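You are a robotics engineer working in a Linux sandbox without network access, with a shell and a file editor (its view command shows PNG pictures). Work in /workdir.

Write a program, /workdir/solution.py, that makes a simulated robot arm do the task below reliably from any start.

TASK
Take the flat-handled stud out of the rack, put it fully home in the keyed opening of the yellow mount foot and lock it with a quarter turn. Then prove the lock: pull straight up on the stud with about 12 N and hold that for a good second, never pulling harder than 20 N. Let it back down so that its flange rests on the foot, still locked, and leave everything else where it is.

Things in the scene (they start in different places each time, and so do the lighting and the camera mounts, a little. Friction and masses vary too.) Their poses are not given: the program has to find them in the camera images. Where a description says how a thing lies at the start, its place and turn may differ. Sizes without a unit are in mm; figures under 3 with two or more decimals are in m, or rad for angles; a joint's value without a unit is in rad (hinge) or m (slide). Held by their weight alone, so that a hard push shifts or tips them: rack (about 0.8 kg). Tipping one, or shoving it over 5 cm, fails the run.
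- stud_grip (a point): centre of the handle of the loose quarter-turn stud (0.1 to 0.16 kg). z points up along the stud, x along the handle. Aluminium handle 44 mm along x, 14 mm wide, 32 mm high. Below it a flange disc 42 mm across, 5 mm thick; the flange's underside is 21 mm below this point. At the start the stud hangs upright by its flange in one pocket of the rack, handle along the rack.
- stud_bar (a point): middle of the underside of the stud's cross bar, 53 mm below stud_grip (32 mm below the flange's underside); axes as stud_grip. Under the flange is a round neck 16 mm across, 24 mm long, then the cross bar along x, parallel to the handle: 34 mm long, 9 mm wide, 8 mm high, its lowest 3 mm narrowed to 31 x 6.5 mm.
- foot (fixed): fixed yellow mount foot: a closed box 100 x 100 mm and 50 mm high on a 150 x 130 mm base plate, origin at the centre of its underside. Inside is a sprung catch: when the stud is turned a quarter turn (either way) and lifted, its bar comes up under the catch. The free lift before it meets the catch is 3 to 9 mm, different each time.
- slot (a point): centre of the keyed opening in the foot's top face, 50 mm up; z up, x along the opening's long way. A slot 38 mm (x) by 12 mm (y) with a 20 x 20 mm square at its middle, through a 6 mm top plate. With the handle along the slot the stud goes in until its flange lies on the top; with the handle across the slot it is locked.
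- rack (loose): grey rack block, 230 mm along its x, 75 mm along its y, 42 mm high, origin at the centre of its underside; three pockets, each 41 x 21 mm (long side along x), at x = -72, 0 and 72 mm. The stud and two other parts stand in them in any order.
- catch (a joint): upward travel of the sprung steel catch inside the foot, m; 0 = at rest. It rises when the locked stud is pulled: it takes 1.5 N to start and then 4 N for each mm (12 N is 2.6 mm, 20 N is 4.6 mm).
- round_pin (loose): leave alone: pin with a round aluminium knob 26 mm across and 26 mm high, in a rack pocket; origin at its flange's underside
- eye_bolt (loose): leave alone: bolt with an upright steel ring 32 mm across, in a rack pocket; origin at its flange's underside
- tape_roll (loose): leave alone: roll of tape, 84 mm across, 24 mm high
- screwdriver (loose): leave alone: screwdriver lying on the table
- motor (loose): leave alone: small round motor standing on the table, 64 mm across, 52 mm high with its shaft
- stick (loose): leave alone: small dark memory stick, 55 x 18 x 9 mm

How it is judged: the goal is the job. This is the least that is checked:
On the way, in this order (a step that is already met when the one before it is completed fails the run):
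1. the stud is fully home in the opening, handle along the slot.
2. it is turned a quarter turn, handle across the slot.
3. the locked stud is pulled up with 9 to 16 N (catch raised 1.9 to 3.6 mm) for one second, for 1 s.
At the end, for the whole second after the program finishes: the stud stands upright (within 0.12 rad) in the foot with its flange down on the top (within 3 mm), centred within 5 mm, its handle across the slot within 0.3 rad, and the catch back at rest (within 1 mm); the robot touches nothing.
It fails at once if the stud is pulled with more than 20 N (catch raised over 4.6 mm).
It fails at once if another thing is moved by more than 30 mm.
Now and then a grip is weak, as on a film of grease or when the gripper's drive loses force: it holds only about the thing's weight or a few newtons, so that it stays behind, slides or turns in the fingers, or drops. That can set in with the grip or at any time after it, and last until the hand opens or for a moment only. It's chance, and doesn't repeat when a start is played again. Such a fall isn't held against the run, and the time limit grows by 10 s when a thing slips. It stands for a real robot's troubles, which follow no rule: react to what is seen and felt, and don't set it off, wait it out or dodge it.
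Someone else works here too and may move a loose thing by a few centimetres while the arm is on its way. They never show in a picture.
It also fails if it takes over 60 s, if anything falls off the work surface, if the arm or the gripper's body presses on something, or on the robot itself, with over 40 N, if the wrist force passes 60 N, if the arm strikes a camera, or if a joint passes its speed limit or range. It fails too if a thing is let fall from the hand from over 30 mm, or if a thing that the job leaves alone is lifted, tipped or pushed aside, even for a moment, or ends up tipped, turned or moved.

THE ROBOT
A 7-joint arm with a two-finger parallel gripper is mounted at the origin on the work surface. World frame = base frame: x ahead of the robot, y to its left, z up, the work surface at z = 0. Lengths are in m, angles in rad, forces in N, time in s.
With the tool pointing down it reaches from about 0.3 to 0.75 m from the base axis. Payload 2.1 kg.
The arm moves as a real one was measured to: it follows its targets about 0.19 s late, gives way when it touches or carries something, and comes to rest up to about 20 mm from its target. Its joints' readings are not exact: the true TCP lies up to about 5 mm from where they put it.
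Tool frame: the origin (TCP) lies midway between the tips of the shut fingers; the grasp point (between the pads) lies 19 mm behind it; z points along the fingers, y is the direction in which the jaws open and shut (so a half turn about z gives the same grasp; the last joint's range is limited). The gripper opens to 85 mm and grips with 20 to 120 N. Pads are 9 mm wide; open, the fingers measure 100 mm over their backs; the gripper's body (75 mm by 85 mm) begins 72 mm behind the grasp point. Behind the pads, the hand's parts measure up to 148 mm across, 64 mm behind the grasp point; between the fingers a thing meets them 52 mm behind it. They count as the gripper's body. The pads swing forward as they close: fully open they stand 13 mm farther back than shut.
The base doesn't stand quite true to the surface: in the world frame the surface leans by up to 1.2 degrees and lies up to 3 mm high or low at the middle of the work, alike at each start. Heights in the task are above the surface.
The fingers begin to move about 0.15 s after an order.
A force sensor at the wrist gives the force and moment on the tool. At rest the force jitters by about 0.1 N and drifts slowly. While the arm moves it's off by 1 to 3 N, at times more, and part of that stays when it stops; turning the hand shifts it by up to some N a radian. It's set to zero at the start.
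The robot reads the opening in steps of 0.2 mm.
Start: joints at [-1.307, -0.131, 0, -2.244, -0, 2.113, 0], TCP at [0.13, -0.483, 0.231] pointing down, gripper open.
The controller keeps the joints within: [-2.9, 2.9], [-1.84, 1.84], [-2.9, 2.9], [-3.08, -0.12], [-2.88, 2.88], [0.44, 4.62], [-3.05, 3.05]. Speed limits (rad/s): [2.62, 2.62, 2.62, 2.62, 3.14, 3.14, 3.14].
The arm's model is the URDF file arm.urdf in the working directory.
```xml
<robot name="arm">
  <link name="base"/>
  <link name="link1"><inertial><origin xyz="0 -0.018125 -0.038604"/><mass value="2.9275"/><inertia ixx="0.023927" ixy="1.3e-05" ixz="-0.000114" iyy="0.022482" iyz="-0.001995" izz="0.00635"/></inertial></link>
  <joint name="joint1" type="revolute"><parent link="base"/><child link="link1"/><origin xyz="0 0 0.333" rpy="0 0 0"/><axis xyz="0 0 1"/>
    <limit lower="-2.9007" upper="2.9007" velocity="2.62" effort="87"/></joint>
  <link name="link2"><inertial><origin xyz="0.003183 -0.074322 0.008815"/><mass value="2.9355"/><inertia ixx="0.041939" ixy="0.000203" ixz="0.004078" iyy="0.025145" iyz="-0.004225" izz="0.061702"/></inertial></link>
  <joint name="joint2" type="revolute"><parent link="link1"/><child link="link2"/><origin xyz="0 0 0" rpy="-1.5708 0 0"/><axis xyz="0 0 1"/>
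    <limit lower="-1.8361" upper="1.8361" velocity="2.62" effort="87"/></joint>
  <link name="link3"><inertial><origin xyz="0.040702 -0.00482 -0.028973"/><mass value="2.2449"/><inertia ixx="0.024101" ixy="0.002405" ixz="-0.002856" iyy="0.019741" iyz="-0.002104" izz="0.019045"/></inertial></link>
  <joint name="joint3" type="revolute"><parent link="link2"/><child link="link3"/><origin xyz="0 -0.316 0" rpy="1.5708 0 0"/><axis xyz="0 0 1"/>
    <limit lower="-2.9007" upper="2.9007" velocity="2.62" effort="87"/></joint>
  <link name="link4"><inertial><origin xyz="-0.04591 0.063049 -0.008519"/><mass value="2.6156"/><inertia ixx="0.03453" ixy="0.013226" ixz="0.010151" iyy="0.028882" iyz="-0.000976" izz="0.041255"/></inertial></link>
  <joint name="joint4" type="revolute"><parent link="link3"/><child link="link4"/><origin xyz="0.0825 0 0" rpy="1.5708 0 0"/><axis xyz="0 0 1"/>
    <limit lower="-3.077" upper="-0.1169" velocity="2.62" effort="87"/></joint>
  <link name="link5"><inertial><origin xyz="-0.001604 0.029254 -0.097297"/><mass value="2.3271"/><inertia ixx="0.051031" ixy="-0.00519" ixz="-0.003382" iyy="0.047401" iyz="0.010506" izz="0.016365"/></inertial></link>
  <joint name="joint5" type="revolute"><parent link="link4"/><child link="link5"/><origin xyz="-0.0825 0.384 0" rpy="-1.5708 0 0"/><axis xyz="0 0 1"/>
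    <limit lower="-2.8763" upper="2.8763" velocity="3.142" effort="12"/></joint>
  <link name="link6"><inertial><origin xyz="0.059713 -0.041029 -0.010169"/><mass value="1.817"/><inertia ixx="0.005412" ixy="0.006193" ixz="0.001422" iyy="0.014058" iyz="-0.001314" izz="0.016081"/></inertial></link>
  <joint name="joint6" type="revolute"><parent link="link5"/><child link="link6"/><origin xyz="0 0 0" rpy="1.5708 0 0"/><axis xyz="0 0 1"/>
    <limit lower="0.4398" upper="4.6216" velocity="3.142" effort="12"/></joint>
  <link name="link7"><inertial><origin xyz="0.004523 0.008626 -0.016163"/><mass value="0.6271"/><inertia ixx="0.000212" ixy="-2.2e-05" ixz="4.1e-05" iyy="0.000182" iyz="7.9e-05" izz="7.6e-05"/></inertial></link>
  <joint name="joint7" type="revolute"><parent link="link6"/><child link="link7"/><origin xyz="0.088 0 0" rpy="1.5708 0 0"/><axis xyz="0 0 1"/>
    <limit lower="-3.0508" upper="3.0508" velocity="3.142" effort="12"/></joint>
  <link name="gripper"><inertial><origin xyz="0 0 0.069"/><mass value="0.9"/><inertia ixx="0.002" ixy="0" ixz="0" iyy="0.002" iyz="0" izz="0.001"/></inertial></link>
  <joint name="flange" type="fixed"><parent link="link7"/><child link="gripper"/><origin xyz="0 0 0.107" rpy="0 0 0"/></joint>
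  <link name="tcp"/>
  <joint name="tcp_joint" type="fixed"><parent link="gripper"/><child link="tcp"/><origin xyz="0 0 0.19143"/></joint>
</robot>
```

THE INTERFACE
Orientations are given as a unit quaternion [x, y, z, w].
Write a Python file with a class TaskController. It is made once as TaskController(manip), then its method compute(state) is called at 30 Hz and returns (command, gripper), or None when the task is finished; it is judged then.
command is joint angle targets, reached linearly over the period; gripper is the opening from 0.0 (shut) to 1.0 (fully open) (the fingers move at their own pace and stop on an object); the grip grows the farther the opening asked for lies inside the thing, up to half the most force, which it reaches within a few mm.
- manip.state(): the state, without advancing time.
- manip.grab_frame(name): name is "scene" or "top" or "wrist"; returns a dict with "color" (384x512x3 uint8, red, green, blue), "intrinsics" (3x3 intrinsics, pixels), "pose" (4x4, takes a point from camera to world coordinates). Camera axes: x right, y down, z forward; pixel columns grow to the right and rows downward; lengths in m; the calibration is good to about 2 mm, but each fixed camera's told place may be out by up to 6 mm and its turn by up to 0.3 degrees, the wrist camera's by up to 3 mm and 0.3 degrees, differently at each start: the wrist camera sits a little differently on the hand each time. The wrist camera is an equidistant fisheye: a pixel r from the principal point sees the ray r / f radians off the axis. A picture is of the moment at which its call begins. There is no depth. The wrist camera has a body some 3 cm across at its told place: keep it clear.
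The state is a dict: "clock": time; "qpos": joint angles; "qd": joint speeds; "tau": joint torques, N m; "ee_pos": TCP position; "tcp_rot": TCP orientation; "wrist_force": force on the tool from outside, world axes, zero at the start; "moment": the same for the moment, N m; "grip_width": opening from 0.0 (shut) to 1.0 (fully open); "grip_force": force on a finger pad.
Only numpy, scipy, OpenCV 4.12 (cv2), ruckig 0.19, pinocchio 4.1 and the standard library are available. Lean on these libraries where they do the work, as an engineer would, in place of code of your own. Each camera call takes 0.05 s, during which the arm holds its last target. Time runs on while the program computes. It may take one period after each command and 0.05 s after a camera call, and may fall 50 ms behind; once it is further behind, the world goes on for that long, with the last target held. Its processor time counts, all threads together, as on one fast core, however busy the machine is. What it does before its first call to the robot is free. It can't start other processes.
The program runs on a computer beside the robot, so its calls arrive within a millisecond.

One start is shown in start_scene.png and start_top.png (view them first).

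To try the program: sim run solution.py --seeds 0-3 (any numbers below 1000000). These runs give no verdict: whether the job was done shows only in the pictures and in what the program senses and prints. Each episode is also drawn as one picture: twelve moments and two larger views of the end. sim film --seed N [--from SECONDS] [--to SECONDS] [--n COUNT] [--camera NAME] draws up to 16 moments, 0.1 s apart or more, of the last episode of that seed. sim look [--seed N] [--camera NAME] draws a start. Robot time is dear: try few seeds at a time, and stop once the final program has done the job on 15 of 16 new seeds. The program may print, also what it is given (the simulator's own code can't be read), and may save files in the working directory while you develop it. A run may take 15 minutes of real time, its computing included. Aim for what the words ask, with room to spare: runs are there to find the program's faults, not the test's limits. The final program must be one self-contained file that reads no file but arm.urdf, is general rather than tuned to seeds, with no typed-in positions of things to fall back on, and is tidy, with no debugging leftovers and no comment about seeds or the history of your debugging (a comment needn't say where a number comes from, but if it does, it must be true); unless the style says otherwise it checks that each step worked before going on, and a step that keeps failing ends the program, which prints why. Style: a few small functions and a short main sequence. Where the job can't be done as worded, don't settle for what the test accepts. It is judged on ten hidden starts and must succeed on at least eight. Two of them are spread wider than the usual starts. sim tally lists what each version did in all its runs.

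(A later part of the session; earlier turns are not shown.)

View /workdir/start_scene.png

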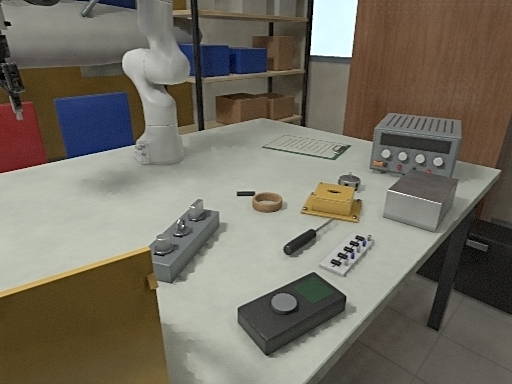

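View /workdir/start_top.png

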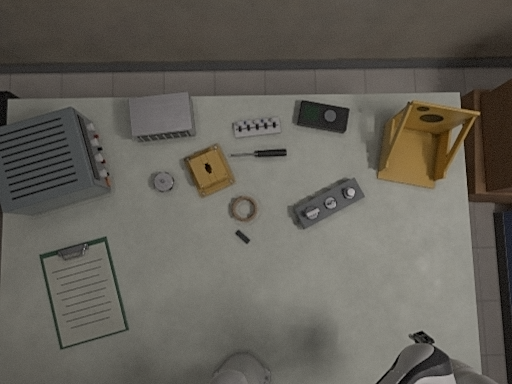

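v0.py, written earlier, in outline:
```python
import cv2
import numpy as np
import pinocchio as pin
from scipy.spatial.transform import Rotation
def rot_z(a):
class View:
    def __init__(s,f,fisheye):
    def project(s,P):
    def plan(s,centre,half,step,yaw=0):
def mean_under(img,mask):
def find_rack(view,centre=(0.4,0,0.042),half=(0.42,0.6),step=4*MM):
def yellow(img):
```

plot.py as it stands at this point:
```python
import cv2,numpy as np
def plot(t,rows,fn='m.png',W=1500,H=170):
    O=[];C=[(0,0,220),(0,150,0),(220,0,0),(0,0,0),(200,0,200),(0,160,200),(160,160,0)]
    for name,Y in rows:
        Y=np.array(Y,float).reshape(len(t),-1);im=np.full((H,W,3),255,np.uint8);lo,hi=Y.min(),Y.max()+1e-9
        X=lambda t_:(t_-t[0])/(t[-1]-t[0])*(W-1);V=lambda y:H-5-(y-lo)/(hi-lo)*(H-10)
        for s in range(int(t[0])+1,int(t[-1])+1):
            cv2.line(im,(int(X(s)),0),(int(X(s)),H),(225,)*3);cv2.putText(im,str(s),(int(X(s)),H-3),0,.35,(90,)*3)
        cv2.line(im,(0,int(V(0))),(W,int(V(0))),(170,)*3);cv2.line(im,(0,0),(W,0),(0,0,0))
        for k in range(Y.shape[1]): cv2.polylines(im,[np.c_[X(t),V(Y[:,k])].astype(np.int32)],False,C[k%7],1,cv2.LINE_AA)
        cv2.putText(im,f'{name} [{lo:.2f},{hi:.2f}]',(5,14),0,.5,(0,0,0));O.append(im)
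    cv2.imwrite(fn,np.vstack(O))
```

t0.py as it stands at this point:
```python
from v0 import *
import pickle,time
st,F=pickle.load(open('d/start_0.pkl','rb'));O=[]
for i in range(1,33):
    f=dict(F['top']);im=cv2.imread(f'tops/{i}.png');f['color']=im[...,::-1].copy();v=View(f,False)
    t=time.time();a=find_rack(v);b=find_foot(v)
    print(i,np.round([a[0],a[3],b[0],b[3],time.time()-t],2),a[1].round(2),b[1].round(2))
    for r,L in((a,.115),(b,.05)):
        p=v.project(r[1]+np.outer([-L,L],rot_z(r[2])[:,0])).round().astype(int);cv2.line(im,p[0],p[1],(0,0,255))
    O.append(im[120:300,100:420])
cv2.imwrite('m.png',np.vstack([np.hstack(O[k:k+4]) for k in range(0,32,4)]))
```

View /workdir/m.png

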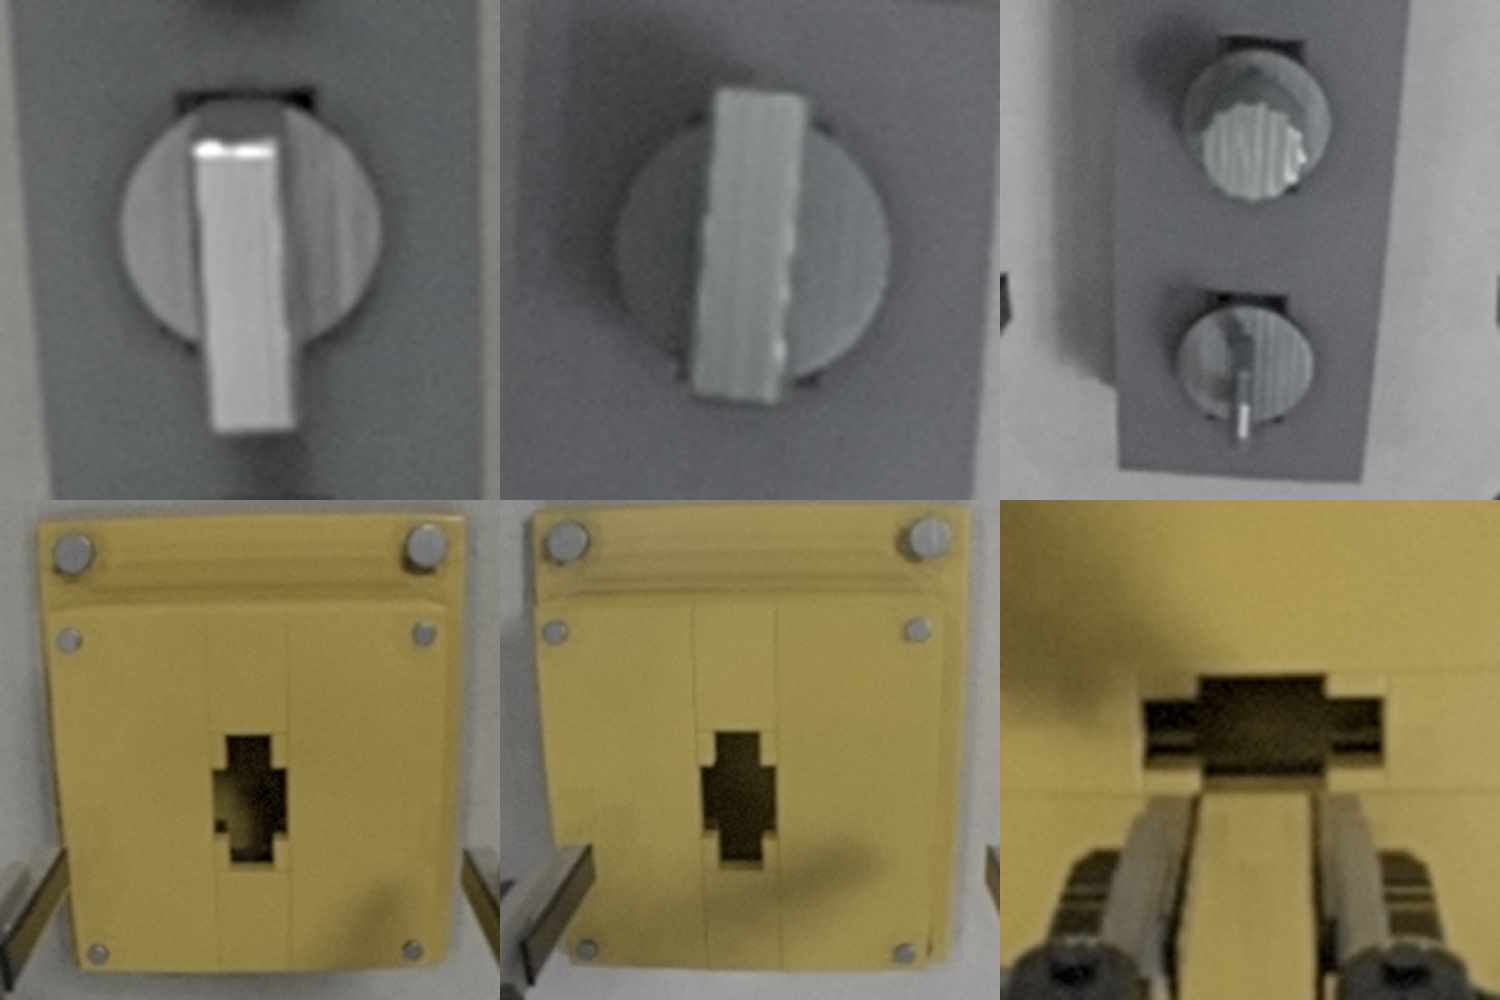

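```bash
cd /workdir; cat > t4.py <<'E'
from v0 import *;import pickle
from scipy.optimize import least_squares
np.set_printoptions(precision=2,suppress=True,linewidth=170)
C=np.array([[1,1,0],[1,-1,0],[-1,-1,0],[-1,1,0.]])
def blob(view,p,rad=.012):
    for r in (rad,.006):
        img,P=view.plan(p,(r,r),.25*MM);f=img.astype(np.float32);w=(f[...,2]+5)/(f[...,0]+5)
        if r==rad:
            d=cv2.GaussianBlur(w,(0,0),7)-cv2.GaussianBlur(w,(0,0),14);p=P[np.unravel_index(d.argmax(),d.shape)]
    w=np.maximum(w-np.median(w)-.1,0)*(np.linalg.norm(P-p,axis=2)<.005)
    return np.average(P.reshape(-1,3),0,w.ravel())
for k in (0,1):
  L,F,f,r,ft=pickle.load(open(f'd/probe_{k}.pkl','rb'));V=[View(f,True) for s,f in F[2:]];O=[]
  for v in V:
    img,Q=v.plan(ft[1],(.03,.03),MM);w=img[...,0].astype(float);w=(w<.6*np.median(w)).ravel()*1.;Q=Q.reshape(-1,3)
    if v is not V[-1]: c=np.average(Q,0,w);ax=np.linalg.eigh(np.cov(Q[:,:2].T,aweights=w))[1][:,1];a=np.arctan(ax[1]/ax[0])
    p=np.array([blob(v,c+rot_z(a)@x*.043,.008) for x in C]);O.append(v.project(p));print(((p-c)@rot_z(a))[:,:2].ravel()*1e3,c*1e3)
  def res(x,ids,s=None):
    o=[]
    for i in ids:
        R=Rotation.from_quat(F[i+2][0]['tcp_rot']).as_matrix()
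        o.append(V[i].project(x[:3]+C@rot_z(x[3]).T*(s or x[6])-R@[x[4],x[5],0])-O[i])
    return np.ravel(o)
  for ids,s in((range(4),None),(range(4),.043),((2,3),.043),((1,3),.043),((0,3),.043)):
    z=least_squares(res,np.r_[c,a,0,0,.043],args=(ids,s),loss='cauchy',f_scale=.5,x_scale=1e-3);print(z.x*1e3,z.fun.std(),abs(z.fun).max())
E
python3 t4.py
```

```text
[ 44.93  42.51  44.41 -44.99 -43.54 -42.91 -42.08  43.78] [506.86 183.19  50.  ]
[ 45.08  43.    45.36 -44.02 -42.19 -43.6  -42.29  42.93] [505.6  184.22  50.  ]
Traceback (most recent call last):
  File "/workdir/t4.py", line 17, in <module>
    p=np.array([blob(v,c+rot_z(a)@x*.043,.008) for x in C]);O.append(v.project(p));print(((p-c)@rot_z(a))[:,:2].ravel()*1e3,c*1e3)
                ~~~~^^^^^^^^^^^^^^^^^^^^^^^^^^
  File "/workdir/t4.py", line 11, in blob
    return np.average(P.reshape(-1,3),0,w.ravel())
           ~~~~~~~~~~^^^^^^^^^^^^^^^^^^^^^^^^^^^^^
ZeroDivisionError: Weights sum to zero, can't be normalized
```

```bash
cd /workdir; cat > t4.py <<'E'
from v0 import *;import pickle,time
from scipy.optimize import least_squares
np.set_printoptions(precision=2,suppress=True,linewidth=170)
C=np.array([[1,1,0],[1,-1,0],[-1,-1,0],[-1,1,0.]])
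def screws(view,c,a):
    step=.5*MM
    img,P=view.plan(c,(.09,.09),step);f=cv2.GaussianBlur(img.astype(np.float32)+5,(0,0),1);w=f[...,2]/f[...,0]
    w=cv2.morphologyEx(w,cv2.MORPH_TOPHAT,np.ones((21,21)))
    d=cv2.GaussianBlur(w,(0,0),4)-cv2.GaussianBlur(w,(0,0),8);d=np.sqrt(np.maximum(d,0));best=(-1,)
    for y in a+np.radians(np.arange(-30,30.5,1)):
        o=np.round((C@rot_z(y).T)[:,:2]*.043/step).astype(int)+180-45
        s=sum(d[j:j+91,i:i+91] for i,j in o);_,m,_,l=cv2.minMaxLoc(s)
        if m>best[0]:best=(m,o+l,y)
    out=[]
    for i,j in best[1]:
        ww=w[j-11:j+12,i-11:i+12];t=np.median(ww[8:-8,8:-8]);ww=np.clip(ww/t-.3,0,.4);out.append(np.average(P[j-11:j+12,i-11:i+12].reshape(-1,3),0,ww.ravel()));print(round(t,2),round(ww.sum()/.4/4),end='; ')
    return np.array(out),best[2]
for k in (0,1):
  L,F,f,r,ft=pickle.load(open(f'd/probe_{k}.pkl','rb'));V=[View(f,True) for s,f in F[2:]];O=[]
  for v in V:
    t=time.time();p,a=screws(v,ft[1],ft[2]);c=p.mean(0);O.append(v.project(p));print(((p-c)@rot_z(a))[:,:2].ravel()*1e3,c*1e3,time.time()-t)
  def res(x,ids,s=None):
    o=[]
    for i in ids:
        R=Rotation.from_quat(F[i+2][0]['tcp_rot']).as_matrix()
        o.append(V[i].project(x[:3]+C@rot_z(x[3]).T*(s or x[6])-R@[x[4],x[5],0])-O[i])
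    return np.ravel(o)
  for ids,s in((range(4),None),(range(4),.043),((2,3),.043),((1,3),.043),((0,3),.043)):
    z=least_squares(res,np.r_[c,a,0,0,.043],args=(ids,s),loss='cauchy',f_scale=.5,x_scale=1e-3);print(z.x*1e3,z.fun.std(),abs(z.fun).max())
E
python3 t4.py
```

```text
0.28 33; 0.27 34; 0.21 44; 0.22 51; [ 44.52  42.91  43.79 -43.89 -44.31 -43.47 -44.01  44.45] [507.87 182.17  50.  ] 0.020018577575683594
0.35 27; 0.33 27; 0.23 29; 0.27 28; [ 43.8   42.72  43.19 -43.84 -43.65 -43.02 -43.35  44.14] [506.46 183.16  50.  ] 0.015959501266479492
0.37 24; 0.36 25; 0.27 20; 0.21 21; [ 43.66  42.63  43.15 -43.57 -43.41 -42.79 -43.4   43.73] [505.96 183.77  50.  ] 0.014750957489013672
0.42 28; 0.27 31; 0.03 85; 0.4 27; [ 43.36  43.03  42.61 -43.24 -42.42 -43.32 -43.55  43.53] [504.83 183.84  50.  ] 0.014863014221191406
[ 505.22  182.81   30.87 2660.36   -7.39    0.17   47.44] 0.5883972208398247 1.6946457068902703
[ 505.62  182.97   51.61 2660.62    0.09    0.77   43.  ] 0.9962499276761211 3.057379705902008
[ 505.56  183.4    51.45 2662.08    0.42    0.54   43.  ] 0.5935359916144384 2.1502011374043093
[ 505.61  182.89   51.93 2660.68    0.07    0.79   43.  ] 0.6735065742632356 2.4497864347032134
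[ 505.78  182.08   52.04 2661.4    -0.53    1.33   43.  ] 0.8475243275569367 2.4181790469198745
0.17 49; 0.18 44; 0.15 40; 0.15 56; [ 44.8   44.32  44.19 -44.88 -44.4  -44.01 -44.59  44.57] [ 544.7  -238.26   50.  ] 0.014800310134887695
0.19 40; 0.21 40; 0.15 24; 0.07 34; [ 44.34  44.08  44.19 -44.75 -43.81 -44.05 -44.72  44.72] [ 544.47 -237.34   50.  ] 0.014243125915527344
0.24 33; 0.27 34; 0.17 27; 0.09 38; [ 44.06  44.28  43.99 -44.67 -43.77 -44.23 -44.28  44.62] [ 544.09 -236.77   50.  ] 0.013394594192504883
0.25 40; 0.23 43; 0.23 28; 0.22 42; [ 44.68  44.    43.91 -44.9  -43.94 -43.65 -44.65  44.55] [ 543.09 -233.31   50.  ] 0.013332366943359375
[  541.78  -236.13    48.26 -2689.03    -2.42    -2.3     44.6 ] 0.6630964193542481 1.3788109008461333
[  541.71  -235.37    56.18 -2690.4      0.48    -2.14    43.  ] 0.7884817113678391 1.999355074809614
[  541.79  -234.98    55.99 -2690.81     0.76    -1.87    43.  ] 0.52859689138704 1.3172849986292476
[  541.74  -235.43    56.47 -2690.85     0.47    -2.16    43.  ] 0.5305067696388449 1.369638121792434
[  541.49  -236.07    56.82 -2692.26     0.06    -2.71    43.  ] 0.5994711490789035 1.6448596872413646
```

```bash
cd /workdir; sed -i '/^for k in (0,1):/,$d' t4.py; cat > t5.py <<'E'
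from t4 import *
I=[]
for k in (0,1):
  L,F,f,r,ft=pickle.load(open(f'd/probe_{k}.pkl','rb'));V=[View(f,True) for s,f in F[2:]];O=[]
  for n,v in enumerate(V):
    p,a=screws(v,ft[1],ft[2]);c=p.mean(0);O.append(v.project(p))
    if n:
      d=p[0]+p[1]-p[2]-p[3];a=np.arctan2(d[1],d[0]);sc=np.linalg.norm(p-c,axis=1).mean()/2**.5/.044
      im=cv2.resize(v.plan(c,(.06*sc,.06*sc),.25*MM*sc,a)[0][...,::-1],(481,481))
      for x,y in((50,50),(19,6),(10,10)):
        for s in C: cv2.drawMarker(im,(int(240+4*x*s[0]),int(240+4*y*s[1])),(0,0,255),0,9)
      I.append(im)
  print()
  def res(x):
    o=[]
    for i in range(4):
        R=Rotation.from_quat(F[i+2][0]['tcp_rot']).as_matrix();v=View(F[i+2][1],True)
        v.pose[:3,3]+=R@[x[4],x[5],0];v.pose[:3,:3]=v.pose[:3,:3]@pin.exp3(np.r_[x[8:10],0])
        o.append(v.project(x[:3]+C@(pin.exp3(np.r_[x[6:8],0])@rot_z(x[3])).T*.044)-O[i])
    return np.ravel(o)
  z=least_squares(res,np.r_[c,a,np.zeros(6)],loss='cauchy',f_scale=.5,x_scale=1e-3);print(z.x*1e3);print(z.fun.reshape(4,8))
cv2.imwrite('m.png',np.vstack([np.hstack(I[:3]),np.hstack(I[3:])]))
E
python3 t5.py
```

View /workdir/m.png

```text
0.28 33; 0.27 34; 0.21 44; 0.22 51; 0.35 27; 0.33 27; 0.23 29; 0.27 28; 0.37 24; 0.36 25; 0.27 20; 0.21 21; 0.42 28; 0.27 31; 0.03 85; 0.4 27; 
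[ 505.54  183.33   45.12 2660.44    2.42    2.11  -10.14    4.73   19.41    7.35]
[[-0.02  0.04 -0.19 -0.06 -0.33 -1.07  0.31 -0.9 ]
 [ 0.05 -0.02 -0.23 -0.02  0.16  0.02  0.35  0.39]
 [ 0.02 -0.15 -0.13 -0.02  0.29  0.13 -0.18  0.32]
 [-0.11  0.17  0.01  0.38 -2.14 -0.29  0.96 -0.21]]
0.17 49; 0.18 44; 0.15 40; 0.15 56; 0.19 40; 0.21 40; 0.15 24; 0.07 34; 0.24 33; 0.27 34; 0.17 27; 0.09 38; 0.25 40; 0.23 43; 0.23 28; 0.22 42; 
[  542.07  -235.33    51.2  -2687.12    -1.31     2.49   -13.8     -0.64    -1.84    21.12]
[[ 0.3   0.52 -0.18  0.18  0.09 -0.6   0.05 -0.13]
 [-0.18 -0.03  0.07  0.08  0.11 -0.16  0.11 -0.1 ]
 [-0.16 -0.16  0.16  0.02 -0.22  0.04 -0.08  0.84]
 [-0.01 -0.05 -0.03 -1.43 -0.71  0.32  0.73  0.  ]]
```

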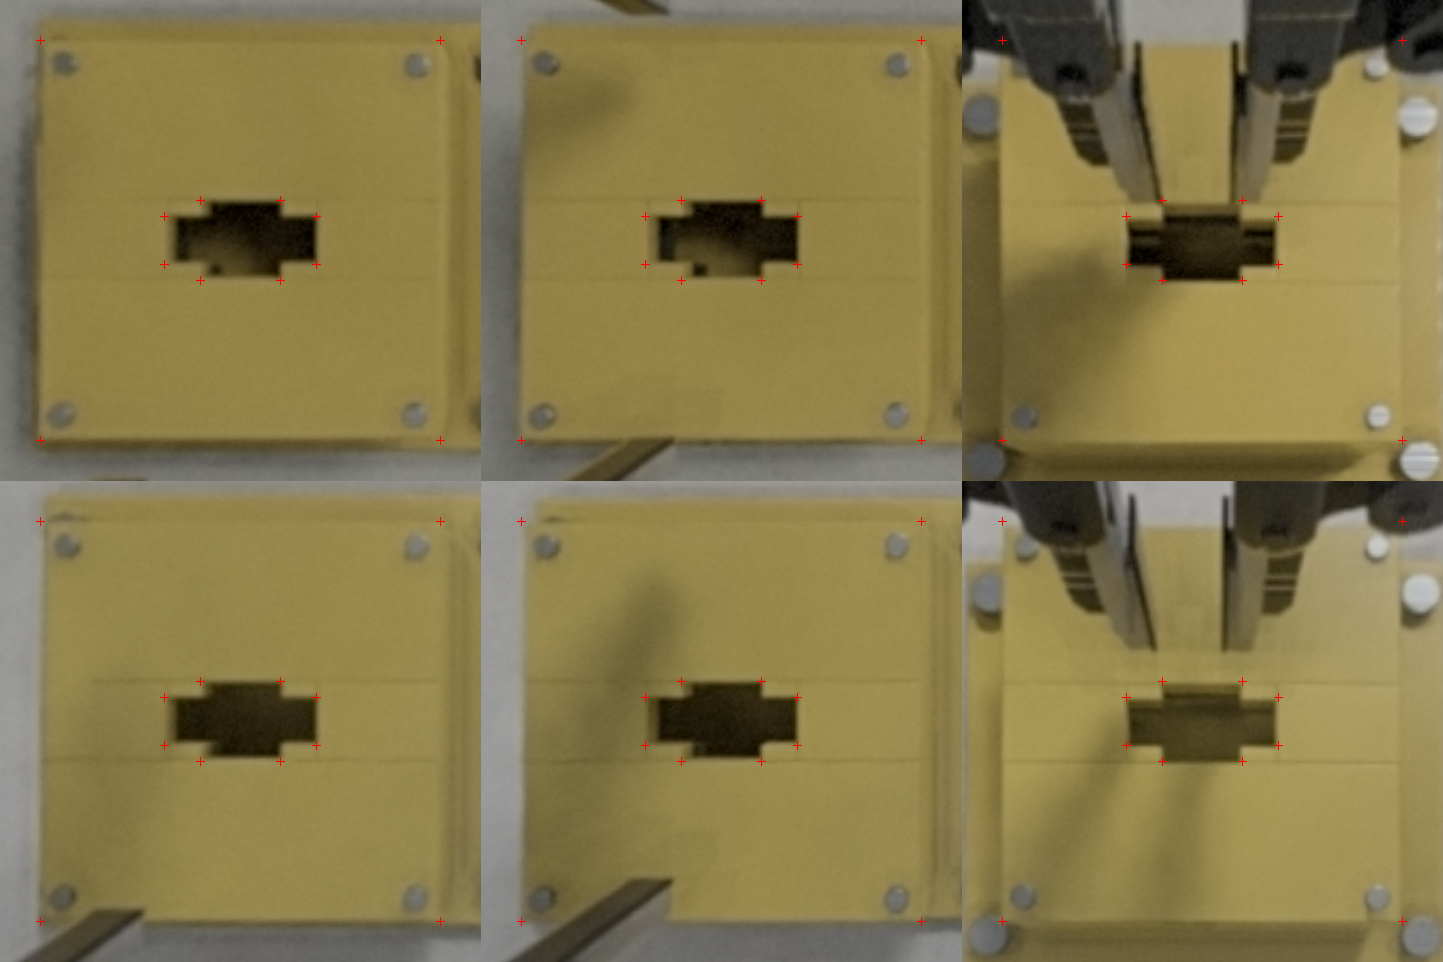

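```bash
cd /workdir; cat > a_head.py <<'E'
"""Take the stud from the rack, lock it in the mount foot and prove the lock with a 12 N pull.

A pose is [x, y, z, yaw] of something upright, or of the tool pointing down. Steps that take
time are generators which yield one (joint targets, gripper) command per control period.
"""
from collections import deque

import cv2
import numpy as np
import pinocchio as pin
import ruckig
from scipy.ndimage import map_coordinates
from scipy.optimize import least_squares, minimize
from scipy.spatial.transform import Rotation

cv2.setNumThreads(1)

MM = 1e-3
DT = 1 / 30
UP = np.array([0.0, 0.0, 1.0, 0.0])
YAW = np.array([0.0, 0.0, 0.0, 1.0])


class Failure(Exception):
    """A step that keeps failing; it ends the program."""


def rot_z(angle):
    c, s = np.cos(angle), np.sin(angle)
    return np.array([[c, -s, 0], [s, c, 0], [0, 0, 1]])


def wrap(angle, period=2 * np.pi):
    return (angle + period / 2) % period - period / 2


def bearing(pose):
    return np.arctan2(pose[1], pose[0])


E
cat > b_arm.py <<'E'
# ---------------------------------------------------------------- arm

class Arm:
    """Tool-down motion. The joint targets are offset to cancel the arm's lag, sag and friction."""

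    DELAY = 0.11
    JOINT_STIFFNESS = np.diag([40, 30, 50, 25, 35, 25, 10])
    JOINT_DAMPING = np.diag([5, 6, 5, 5, 3, 2, 1])
    FLANGE_STIFFNESS = np.diag([400] * 3 + [15] * 3)
    FLANGE_DAMPING = np.diag([35] * 3 + [2] * 3)
    FRICTION = np.array([0.55, 1.1, 0.6, 0.85, 0.6, 0.65, 0.48])
    SAG = np.array([0, -1.9, 0, 1.1, 0, 0.1, 0])
    DRIVEN = [0, 1, 3, 4, 5, 6]  # the redundant third joint stays where it is

    def __init__(self, manip):
        self.model = pin.buildModelFromUrdf("arm.urdf")
        self.data = self.model.createData()
        self.state = manip.state()
        self.goal = self.pose
        self.opening = 85 * MM
        self.reference = deque([np.array(self.state["qpos"])] * 5, maxlen=5)
        self.trim = np.zeros(7)
        self.forces = deque([0.0], maxlen=30)

    @property
    def pose(self):
        x_axis = Rotation.from_quat(self.state["tcp_rot"]).apply([1, 0, 0])
        outward = bearing(self.state["ee_pos"])
        return np.r_[self.state["ee_pos"], outward + wrap(bearing(x_axis) - outward)]

    def force(self, periods=2):
        """Upward force on the tool, averaged over the last periods."""
        return np.mean(list(self.forces)[-periods:])

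    def jacobian(self, q, frame):
        return pin.computeFrameJacobian(self.model, self.data, q, self.model.getFrameId(frame),
                                        pin.LOCAL_WORLD_ALIGNED)

    def solve(self, goal, q):
        """Joint angles near q that put the tool at goal."""
        q = q.copy()
        q[2] = self.state["qpos"][2]
        rotation = rot_z(goal[3]) @ np.diag([1, -1, -1])
        for _ in range(3):
            jac = self.jacobian(q, "tcp")
            tcp = pin.updateFramePlacement(self.model, self.data, self.model.getFrameId("tcp"))
            miss = np.r_[goal[:3] - tcp.translation, pin.log3(rotation @ tcp.rotation.T)]
            q[self.DRIVEN] += np.linalg.solve(jac[:, self.DRIVEN], miss)
        return q
E
cat > b_arm.py <<'E'
# ---------------------------------------------------------------- arm

class Arm:
    """Tool-down motion. The joint targets are offset to cancel the arm's lag, sag and friction."""

    JOINT_STIFFNESS = np.diag([40, 30, 50, 25, 35, 25, 10])
    JOINT_DAMPING = np.diag([5, 6, 5, 5, 3, 2, 1])
    HAND_STIFFNESS = np.diag([400] * 3 + [15] * 3)
    HAND_DAMPING = np.diag([35] * 3 + [2] * 3)
    FRICTION = np.array([0.55, 1.1, 0.55, 0.85, 0.6, 0.65, 0.48])
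    SAG = np.array([0, -1.9, 0, 1.1, 0, 0.1, 0])

    def __init__(self, manip):
        self.model = pin.buildModelFromUrdf("arm.urdf")
        self.data = self.model.createData()
        self.state = manip.state()
        self.goal = self.pose
        self.opening = 85 * MM
        self.path = deque([np.array(self.state["qpos"])] * 5, maxlen=5)
        self.trim = np.zeros(7)
        self.forces = deque([0.0], maxlen=30)

    @property
    def pose(self):
        x_axis = Rotation.from_quat(self.state["tcp_rot"]).apply([1, 0, 0])
        outward = bearing(self.state["ee_pos"])
        return np.r_[self.state["ee_pos"], outward + wrap(bearing(x_axis) - outward)]

    def force(self, periods=2):
        """Upward force on the tool, averaged over the last periods."""
        return np.mean(list(self.forces)[-periods:])

    def jacobian(self, q, frame):
        return pin.computeFrameJacobian(self.model, self.data, q, self.model.getFrameId(frame),
                                        pin.LOCAL_WORLD_ALIGNED)

    def solve(self, goal):
        """Joint angles, next to the last ones, that put the tool at goal."""
        q = self.path[-1].copy()
        rotation = rot_z(goal[3]) @ np.diag([1, -1, -1])
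        driven = [0, 1, 3, 4, 5, 6]  # the redundant third joint stays where it is
        for _ in range(3):
            jac = self.jacobian(q, "tcp")
            tcp = pin.updateFramePlacement(self.model, self.data, self.model.getFrameId("tcp"))
            miss = np.r_[goal[:3] - tcp.translation, pin.log3(rotation @ tcp.rotation.T)]
            q[driven] += np.linalg.solve(jac[:, driven], miss)
        if np.any(q < self.model.lowerPositionLimit) or np.any(q > self.model.upperPositionLimit):
            raise Failure(f"the arm cannot reach {goal.round(3)}")
        return q

    def step(self, goal, pull=None):
        """One period towards goal. With pull (N, upward) the height is left to give way."""
        self.goal = goal
        self.path.append(self.solve(goal))
        path = np.array(self.path)
        q = path[-1]
        speed = (path[-1] - path[-2]) / DT
        accel = (path[-1] - 2 * path[-2] + path[-3]) / DT ** 2
        error = 0.3 * path[0] + 0.7 * path[1] - self.state["qpos"]  # targets act 3.3 periods late
        jac = self.jacobian(q, "gripper")
        torque = self.SAG.copy()
        if pull is not None:
            error -= np.linalg.pinv(jac)[:, 2] * (jac[2] @ error)
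            torque += jac[2] * pull
        self.trim = np.clip(self.trim + 120 * DT * np.clip(error, -0.004, 0.004) * self.FRICTION,
                            -self.FRICTION, self.FRICTION)
        torque += self.trim + self.FRICTION * np.tanh((speed + 5 * error) / 0.005)
        torque += (self.JOINT_DAMPING + jac.T @ self.HAND_DAMPING @ jac) @ speed
        torque += pin.rnea(self.model, self.data, q, speed, accel)
        torque -= pin.computeGeneralizedGravity(self.model, self.data, q)
        stiffness = self.JOINT_STIFFNESS + jac.T @ self.HAND_STIFFNESS @ jac
        self.state = yield q + np.linalg.solve(stiffness, torque), self.opening / (85 * MM)
        self.forces.append(self.state["wrist_force"][2])

    def hold(self, seconds, pull=None):
        for _ in range(round(seconds / DT)):
            yield from self.step(self.goal, pull)

    def settle(self, tolerance=1.5 * MM):
        """Wait, for at most 1.5 s, until the tool rests at its goal."""
        yield from self.hold(0.2)
        for _ in range(40):
            near = np.linalg.norm((self.pose - self.goal)[:3]) < tolerance
            if near and np.abs(self.state["qd"]).max() < 0.015:
                return
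            yield from self.step(self.goal)

    def move(self, goal, speed=0.45, stop=lambda: False):
        """Move round the base to goal. Returns False if stop() ended the move early."""
        plan, curve = ruckig.InputParameter(4), ruckig.Trajectory(4)
        plan.current_position, plan.target_position = (
            [np.hypot(p[0], p[1]), bearing(p), p[2], p[3]] for p in (self.goal, goal))
        plan.max_velocity = [speed, speed / 0.55, speed, 1.5]
        plan.max_acceleration = [0.8, 1.4, 0.8, 4]
        plan.max_jerk = [3, 5, 3, 15]
        plan.synchronization = ruckig.Synchronization.Phase
        ruckig.Ruckig(4).calculate(plan, curve)
        for t in np.arange(DT, curve.duration + DT, DT):
            radius, angle, z, yaw = curve.at_time(min(t, curve.duration))[0]
            yield from self.step(np.array([radius * np.cos(angle), radius * np.sin(angle), z, yaw]))
            if stop():
                self.halt()
                return False
        return True

    def halt(self):
        """Make the tool's present height its goal."""
        self.goal = self.goal + UP * (self.pose[2] - self.goal[2])
        self.path.extend([self.solve(self.goal)] * self.path.maxlen)


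E
cat > t6.py <<'E'
exec(open('a_head.py').read()+open('b_arm.py').read())
from plot import plot
import sys
class Sim:
    def __init__(s,k):
        s.M=pin.buildModelFromUrdf('arm.urdf');s.D=s.M.createData();s.q=np.array([-1.307,-.131,0,-2.244,0,2.113,0]);s.v=np.zeros(7);s.t=0;s.c=[s.q.copy()]*6
        s.F=np.array([.6,1.2,.7,.94,.7,.7,.52])*k;s.off=np.array([.1,-1.7,.2,1,0,.05,0])
    def state(s):
        pin.framesForwardKinematics(s.M,s.D,s.q);T=s.D.oMf[s.M.getFrameId('tcp')]
        return dict(clock=s.t,qpos=s.q+np.random.randn(7)*2e-5,qd=s.v.copy(),ee_pos=T.translation.copy(),tcp_rot=Rotation.from_matrix(T.rotation).as_quat(),wrist_force=np.zeros(3))
    def run(s,c):
        s.c.append(c);h=DT/16
        for i in range(16):
            u=len(s.c)-1+i/16-3.3;k=int(u);c=s.c[k]+(u-k)*(s.c[k+1]-s.c[k])
            J=pin.computeFrameJacobian(s.M,s.D,s.q,s.M.getFrameId('gripper'),pin.LOCAL_WORLD_ALIGNED)
            tau=(Arm.JOINT_STIFFNESS+J.T@Arm.HAND_STIFFNESS@J)@(c-s.q)-(Arm.JOINT_DAMPING+J.T@Arm.HAND_DAMPING@J)@s.v-s.off-pin.nle(s.M,s.D,s.q,s.v)+pin.computeGeneralizedGravity(s.M,s.D,s.q)
            W=np.linalg.inv(pin.crba(s.M,s.D,s.q)+np.diag([.1]*4+[.04]*3));v=s.v+h*W@tau;p=np.zeros(7)
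            for _ in range(8):
                for j in range(7):
                    n=np.clip(p[j]-v[j]/W[j,j],-s.F[j]*h,s.F[j]*h);v+=W[:,j]*(n-p[j]);p[j]=n
            s.v=v;s.q=s.q+h*v
        s.t+=DT
rows=[]
for k in(.8,1,1.25):
    S=Sim(k);a=Arm(S)
    def main():
        g=np.array([.55,.2,.145,.2])
        for d,sp in((0*UP,.45),(-.05*UP,.2),(np.array([.002,-.002,0,0]),.1),(-.035*UP,.025),(YAW*1.57,.1),(UP*.08,.1)):
            g=g+d;yield from a.move(g,sp);yield from a.hold(1)
    G=main();c=next(G);L=[];Gs=[]
    try:
        while 1: Gs.append(a.goal);L.append(a.pose);S.run(c[0]);c=G.send(S.state())
    except StopIteration: pass
    L=np.array(L);Gs=np.array(Gs);e=L[4:]-.7*Gs[1:-3]-.3*Gs[:-4];rows+=[(f'k={k}',np.clip(e*[1e3,1e3,1e3,100],-5,5))]
plot(np.arange(len(e))*DT,rows+[('z',Gs[4:,2])],H=250)
E
python3 t6.py
```

View /workdir/m.png

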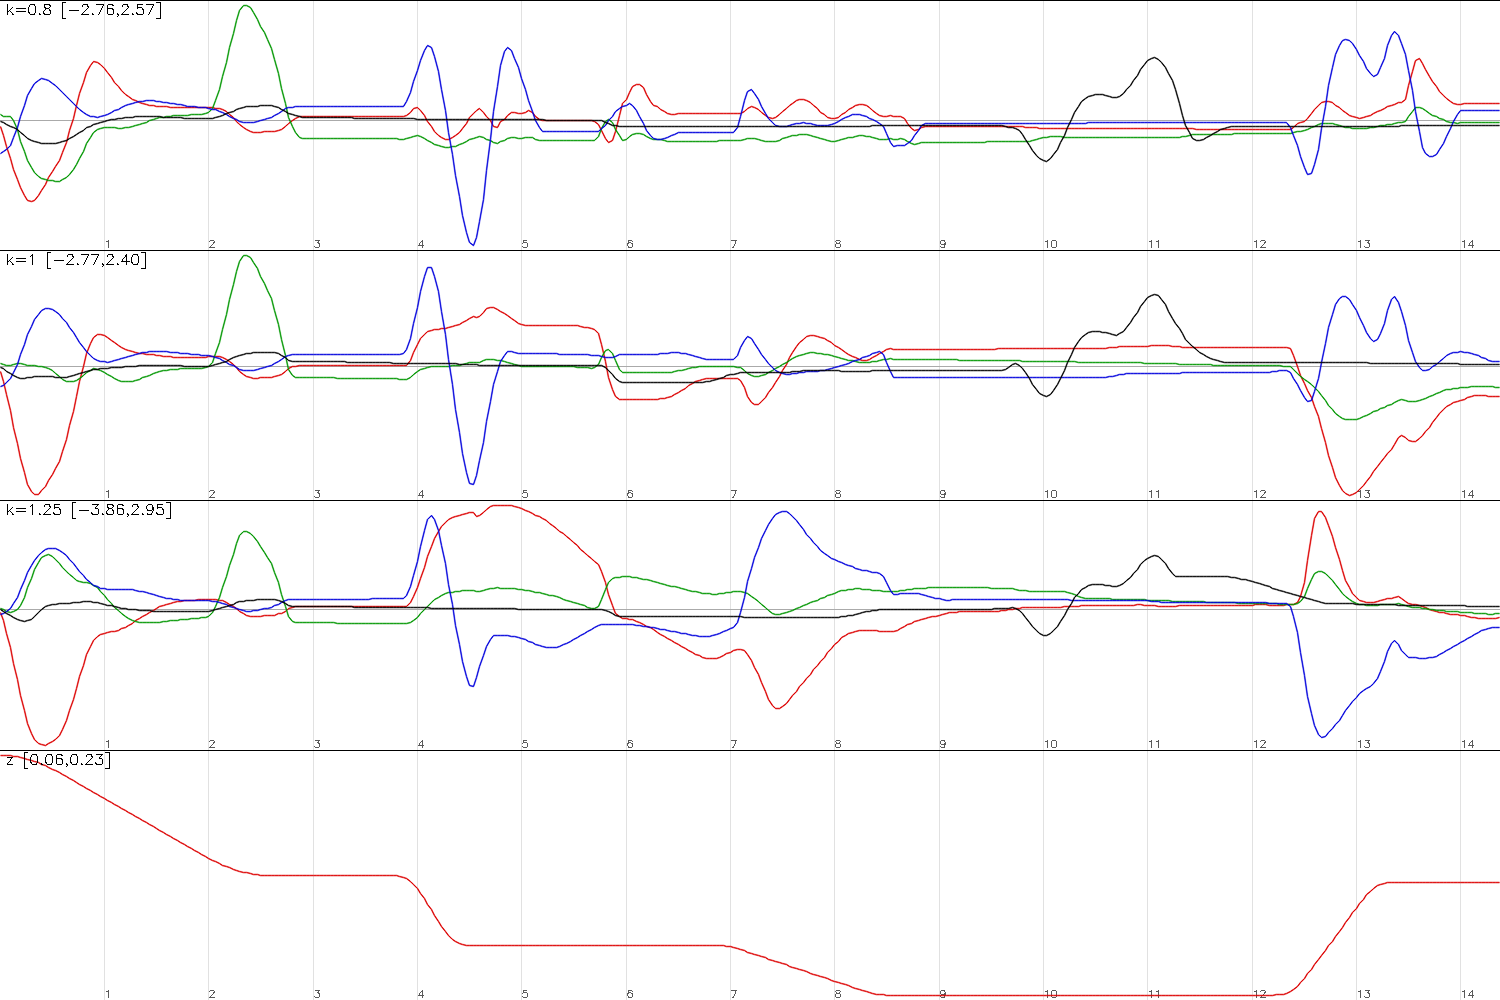

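```bash
cd /workdir; python3 - <<'E'
s=open('b_arm.py').read()
s=s.replace("[0.55, 1.1, 0.55, 0.85, 0.6, 0.65, 0.48]","[0.6, 1.18, 0.6, 0.92, 0.65, 0.69, 0.51]")
a=s.index("        torque = self.SAG.copy()");b=s.index("        torque += (self.JOINT_DAMPING")
s=s[:a]+'''        if pull is None:
            self.trim = np.clip(self.trim + 120 * DT * np.clip(error, -0.004, 0.004), -1, 1)
            self.drive = self.FRICTION * (self.trim + np.tanh((speed + 5 * error) / 0.005))
        torque = self.SAG + self.drive + jac[2] * (self.load + (pull or 0))
'''+s[b:]
s=s.replace("        self.trim = np.zeros(7)\n","        self.load = 0.0\n        self.trim, self.drive = np.zeros(7), np.zeros(7)\n")
s=s.replace("With pull (N, upward) the height is left to give way.","With pull (N, upward) position errors are left uncorrected.")
open('b_arm.py','w').write(s)
E
cat > c_vis.py <<'E'
# ---------------------------------------------------------------- vision

FOOT_HEIGHT = 50 * MM
RACK_HEIGHT = 42 * MM
POCKETS = np.array([[-72, 0, 0], [0, 0, 0], [72, 0, 0]]) * MM
SCREWS = np.array([[44, 44, 1], [44, -44, 1], [-44, -44, 1], [-44, 44, 1]]) * MM  # from the slot


def place(points, poses):
    """World positions of a thing's points, for one pose or for an array of poses."""
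    x, y, z, yaw = np.moveaxis(poses, -1, 0)[..., None]
    c, s = np.cos(yaw), np.sin(yaw)
    u, v, w = np.transpose(points)
    return np.stack([x + c * u - s * v, y + s * u + c * v, z + w], axis=-1)


def line(start, end, count):
    """An edge, given in mm, as its sample points and as points a little farther along it."""
    points = np.linspace(start, end, count + 2)[1:-1]
    return np.array([points, points + 0.01 * np.subtract(end, start)]) * MM


def rectangle(x, y, z, along, across):
    return np.hstack([line((-x, s * y, z), (x, s * y, z), along) for s in (-1, 1)]
                     + [line((s * x, -y, z), (s * x, y, z), across) for s in (-1, 1)])


def arc(radius, z, degrees):
    angles = np.radians([degrees, degrees + 1])
    return np.dstack([radius * np.cos(angles), radius * np.sin(angles), z + 0 * angles]) * MM


# The rack's pose is that of its top face, the stud's that of its flange's underside.
RACK_EDGES = rectangle(115, 37.5, 0, 24, 12)
STUD_EDGES = np.hstack([rectangle(22, 7, 37, 10, 5), arc(21, 5, np.r_[40:141:10, 220:321:10])])


class View:
    """One picture and the geometry of its camera."""

    def __init__(self, frame, fisheye=False, shift=0):
        self.color = frame["color"]
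        self.intrinsics = np.array(frame["intrinsics"])
        self.rotation = np.array(frame["pose"])[:3, :3]
        self.origin = np.array(frame["pose"])[:3, 3] + shift
        self.fisheye = fisheye
        self.shade = cv2.GaussianBlur(np.log(self.color.astype(np.float32) + 10), (0, 0), 0.7)

    def project(self, points):
        p = (points - self.origin) @ self.rotation
        r = np.hypot(p[..., :1], p[..., 1:2]) + 1e-12
        scale = np.arctan2(r, p[..., 2:]) / r if self.fisheye else 1 / p[..., 2:]
        return p[..., :2] * scale * self.intrinsics.diagonal()[:2] + self.intrinsics[:2, 2]

    def plan(self, centre, half_x, half_y, step):
        """The picture redrawn on the level plane through centre, and each pixel's world point."""
        x, y = np.meshgrid(span(half_x, step), span(half_y, step))
        points = np.dstack([x, y, 0 * x]) + centre[:3]
        return sample(self.color, self.project(points)), points

    def edge_score(self, edges, poses, gap=1.0):
        """How well the picture shows the edges at each pose (0 to 1), looking gap pixels aside."""
        at, ahead = (self.project(place(points, poses)) for points in edges)
        normal = (ahead - at)[..., ::-1] * [1, -1]
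        normal *= gap / np.linalg.norm(normal, axis=-1, keepdims=True)
        contrast = sample(self.shade, at + normal) - sample(self.shade, at - normal)
        contrast = np.abs(contrast).max(axis=-1)
        return np.mean(contrast / (contrast + 0.12), axis=-1)


def span(half, step):
    count = round(half / step)
    return np.arange(-count, count + 1) * step


def grid(halves, steps):
    return np.stack(np.meshgrid(*map(span, halves, steps)), axis=-1).reshape(-1, len(steps))


def sample(image, pixels):
    return cv2.remap(image, pixels.astype(np.float32), None, cv2.INTER_LINEAR,
                     borderMode=cv2.BORDER_REPLICATE)


def mean_under(image, mask):
    return cv2.filter2D(image, -1, (mask / mask.sum()).astype(np.float32))


def best_in_reach(score, points):
    radius = np.hypot(points[..., 0], points[..., 1])
    score = np.where((radius > 0.27) & (radius < 0.8), score, -np.inf)
    return score.max(), points.reshape(-1, 3)[score.argmax()]


def fit_edges(view, edges, pose, halves, steps):
    """Search a grid of poses round pose, then finer ones. Returns the best score and pose."""
    steps = np.array(steps)
    free = np.array(halves) > 0
    for gap in (2.0, 1.5, 1.0, 1.0):
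        poses = pose + grid(halves, steps)
        scores = view.edge_score(edges, poses, gap)
        pose = poses[scores.argmax()]
        halves, steps = steps * free, steps / 2
    return scores.max(), pose


def spot_rack(view, centre, half_x, half_y):
    """Rough pose of the rack: an even, dark oblong with three busy spots on it."""
    image, points = view.plan(np.r_[centre[:2], RACK_HEIGHT], half_x, half_y, 4 * MM)
    grey = np.log(image.mean(axis=2, dtype=np.float32) + 5)
    busy = np.abs(grey - cv2.GaussianBlur(grey, (0, 0), 1.5))
    busy = np.minimum(cv2.blur(busy, (9, 9)), 0.06)
    u, v = np.meshgrid(span(136, 4), span(136, 4))
    found = []
    for yaw in np.radians(np.arange(0, 180, 5)):
        x, y = np.abs([u * np.cos(yaw) + v * np.sin(yaw), v * np.cos(yaw) - u * np.sin(yaw)])
        to_pocket = np.minimum(np.hypot(x, y), np.hypot(x - 72, y))
        body = (x < 111) & (y < 33) & (to_pocket > 29)
        around = (x < 135) & (y < 58) & ((x > 119) | (y > 42))
        level = mean_under(grey, body)
        spread = np.sqrt(np.maximum(mean_under(grey ** 2, body) - level ** 2, 0))
        darker = np.minimum(mean_under(grey, around) - level, 0.25)
        score, point = best_in_reach(darker - 2 * spread + 5 * mean_under(busy, to_pocket < 5), points)
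        found.append((score, *point, yaw))
    return max(found)[0], np.array(max(found)[1:])


def spot_foot(view, centre, half_x, half_y):
    """Rough pose of the slot: a dark oblong in a yellow patch of the foot's size."""
    image, points = view.plan(np.r_[centre[:2], FOOT_HEIGHT], half_x, half_y, 3 * MM)
    yellow = cv2.inRange(cv2.cvtColor(image, cv2.COLOR_RGB2HSV), (10, 90, 35), (38, 255, 255))
    yellow = yellow.astype(np.float32) / 255
    red = np.log(image[..., 0].astype(np.float32) + 5)
    r = np.hypot(*np.meshgrid(span(130, 3), span(130, 3)))
    patch = mean_under(yellow, (r > 24) & (r < 60)) - mean_under(yellow, (r > 105) & (r < 130))
    hole = mean_under(red, (r > 24) & (r < 44)) - mean_under(red, r < 10)
    score, centre = best_in_reach(patch + np.minimum(hole, 1.5) / 3, points)
    image, points = view.plan(centre, 30 * MM, 30 * MM, MM)
    red, points = image[..., 0].ravel(), points.reshape(-1, 3)
    darkness = np.maximum(0.7 * np.median(red) - red, 1e-6)
    long_axis = np.linalg.eigh(np.cov(points[:, :2].T, aweights=darkness))[1][:, 1]
    return score, np.r_[np.average(points, axis=0, weights=darkness), bearing(long_axis)]


def find_screws(view, slot):
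    """Pixels of the four grey screw heads on the foot's yellow top, and their weakest contrast."""
    step, margin = 0.5 * MM, 50
    image, points = view.plan(slot, 90 * MM, 90 * MM, step)
    image = cv2.GaussianBlur(image.astype(np.float32) + 5, (0, 0), 1)
    greyness = image[..., 2] / image[..., 0]
    r = np.hypot(*np.meshgrid(span(6, 0.5), span(6, 0.5)))
    blobs = mean_under(greyness, r < 3) - mean_under(greyness, (r > 3.4) & (r < 5))
    votes = np.sqrt(np.maximum(blobs, 0))
    found = []
    for yaw in slot[3] + span(0.6, 0.015):
        corners = np.round((SCREWS @ rot_z(yaw).T)[:, :2] / step).astype(int)
        corners += len(image) // 2 - margin
        _, score, _, at = cv2.minMaxLoc(
            sum(votes[j:j + 2 * margin, i:i + 2 * margin] for i, j in corners))
        found.append((score, (corners + at).tolist()))
    heads, contrasts = [], []
    for i, j in max(found)[1]:
        window = np.s_[j - 5:j + 6, i - 5:i + 6]
        contrasts.append(blobs[window].max())
        weights = np.maximum(blobs[window] - 0.6 * contrasts[-1], 1e-9)
        heads.append(np.average(points[window].reshape(-1, 3), axis=0, weights=weights.ravel()))
    return view.project(np.array(heads)), min(contrasts)


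def fit_stud(view, guess):
    return fit_edges(view, STUD_EDGES, guess, (7 * MM, 7 * MM, 0, 0.15), (MM, MM, MM, 0.05))


def find_stud_in_rack(view, near):
    """Score and pose of the stud in the pocket where it fits best, and the rack's pose."""
    s0, rack = spot_rack(view, near, 0.2, 0.2)
    s1, rack = fit_edges(view, RACK_EDGES, rack, (10 * MM, 10 * MM, 8 * MM, 0.075),
                        (2 * MM, 2 * MM, 4 * MM, 0.025))
    fits = [fit_stud(view, np.r_[pocket, rack[3]]) for pocket in place(POCKETS, rack)]
    print('rack',round(s0,2),round(s1,2),rack*1e3,[round(float(f[0]),2) for f in fits]) #DBG
    return *max(fits, key=lambda fit: fit[0]), rack


E
cat > t7.py <<'E'
exec(open('a_head.py').read()+open('c_vis.py').read())
import pickle,time
np.set_printoptions(precision=2,suppress=True,linewidth=170)
I=[]
for k in (0,1):
  L,F,f,r,ft=pickle.load(open(f'd/probe_{k}.pkl','rb'))
  for s,f in F[:2]:
    t=time.time();v=View(f,True);sc,st,rk=find_stud_in_rack(v,r[1]);print(st*1e3,time.time()-t)
    im=cv2.resize(f['color'][...,::-1],None,fx=3,fy=3)
    for e,p in((RACK_EDGES,rk),(STUD_EDGES,st)):
      for u in v.project(place(e[0],p)): cv2.circle(im,(u*3+1).round().astype(int),1,(0,0,255),-1)
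    I.append(im[100:1000,560:940])
  for s,f in F[2:]: print(find_screws(View(f,True),np.r_[ft[1],ft[2]])[1])
cv2.imwrite('m.png',np.hstack(I))
st,F=pickle.load(open('d/start_0.pkl','rb'))
import v0
for i in range(1,33):
    f=dict(F['top']);f['color']=cv2.imread(f'tops/{i}.png')[...,::-1].copy();v=View(f)
    a=spot_rack(v,(.45,0),.42,.62);b=spot_foot(v,(.45,0),.42,.62);print(i,round(a[0],2),round(b[0],2),abs(a[1][:3]-v0.find_rack(v0.View(f,0))[1]).max().round(3),abs(b[1][:3]-v0.find_foot(v0.View(f,0))[1]).max().round(3),end=' | ')
E
python3 t7.py
```

View /workdir/m.png

```text
rack 0.37 0.59 [ 548.   -241.     41.5  1954.24] [0.44, 0.66, 0.42]
[ 546.75 -239.12   41.5  2004.24] 0.3667120933532715
rack 0.38 0.61 [ 548.25 -239.75   41.5  1954.24] [0.42, 0.67, 0.39]
[ 546.75 -237.62   41.5  1991.74] 0.32538866996765137
0.09935826
0.12393993
0.14871448
0.06778371
rack 0.43 0.51 [ 586.5   154.75   36.5  1679.7 ] [0.58, 0.4, 0.45]
[ 593.95   84.8    36.5  1660.95] 0.3326685428619385
rack 0.42 0.54 [ 585.5   155.75   36.5  1682.83] [0.56, 0.37, 0.41]
[ 593.05   86.45   36.5  1626.58] 0.317288875579834
0.087863326
0.11948931
0.15069586
0.15682632
1 0.4 1.47 0.002 0.0 | 2 0.38 1.46 0.004 0.0 | 3 0.35 1.34 0.004 0.0 | 4 0.36 1.41 0.002 0.0 | 5 0.36 1.4 0.002 0.0 | 6 0.43 1.23 0.006 0.0 | 7 0.35 1.35 0.002 0.0 | 8 0.37 1.39 0.002 0.0 | 9 0.37 1.41 0.002 0.0 | 10 0.41 1.28 0.004 0.0 | 11 0.36 1.32 0.004 0.0 | 12 0.37 1.4 0.002 0.0 | 13 0.33 1.29 0.002 0.0 | 14 0.4 1.49 0.002 0.0 | 15 0.42 1.23 0.004 0.0 | 16 0.39 1.4 0.002 0.0 | 17 0.42 1.24 0.004 0.0 | 18 0.42 1.32 0.002 0.0 | 19 0.4 1.41 0.004 0.0 | 20 0.41 1.16 0.002 0.0 | 21 0.43 1.22 0.002 0.0 | 22 0.38 1.32 0.002 0.0 | 23 0.36 1.46 0.002 0.0 | 24 0.41 1.33 0.002 0.0 | 25 0.33 1.27 0.002 0.0 | 26 0.44 1.28 0.004 0.0 | 27 0.3 1.49 0.004 0.0 | 28 0.3 1.37 0.004 0.0 | 29 0.36 1.37 0.002 0.0 | 30 0.36 1.28 0.002 0.0 | 31 0.39 1.38 0.002 0.0 | 32 0.39 1.45 0.002 0.0 |
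```

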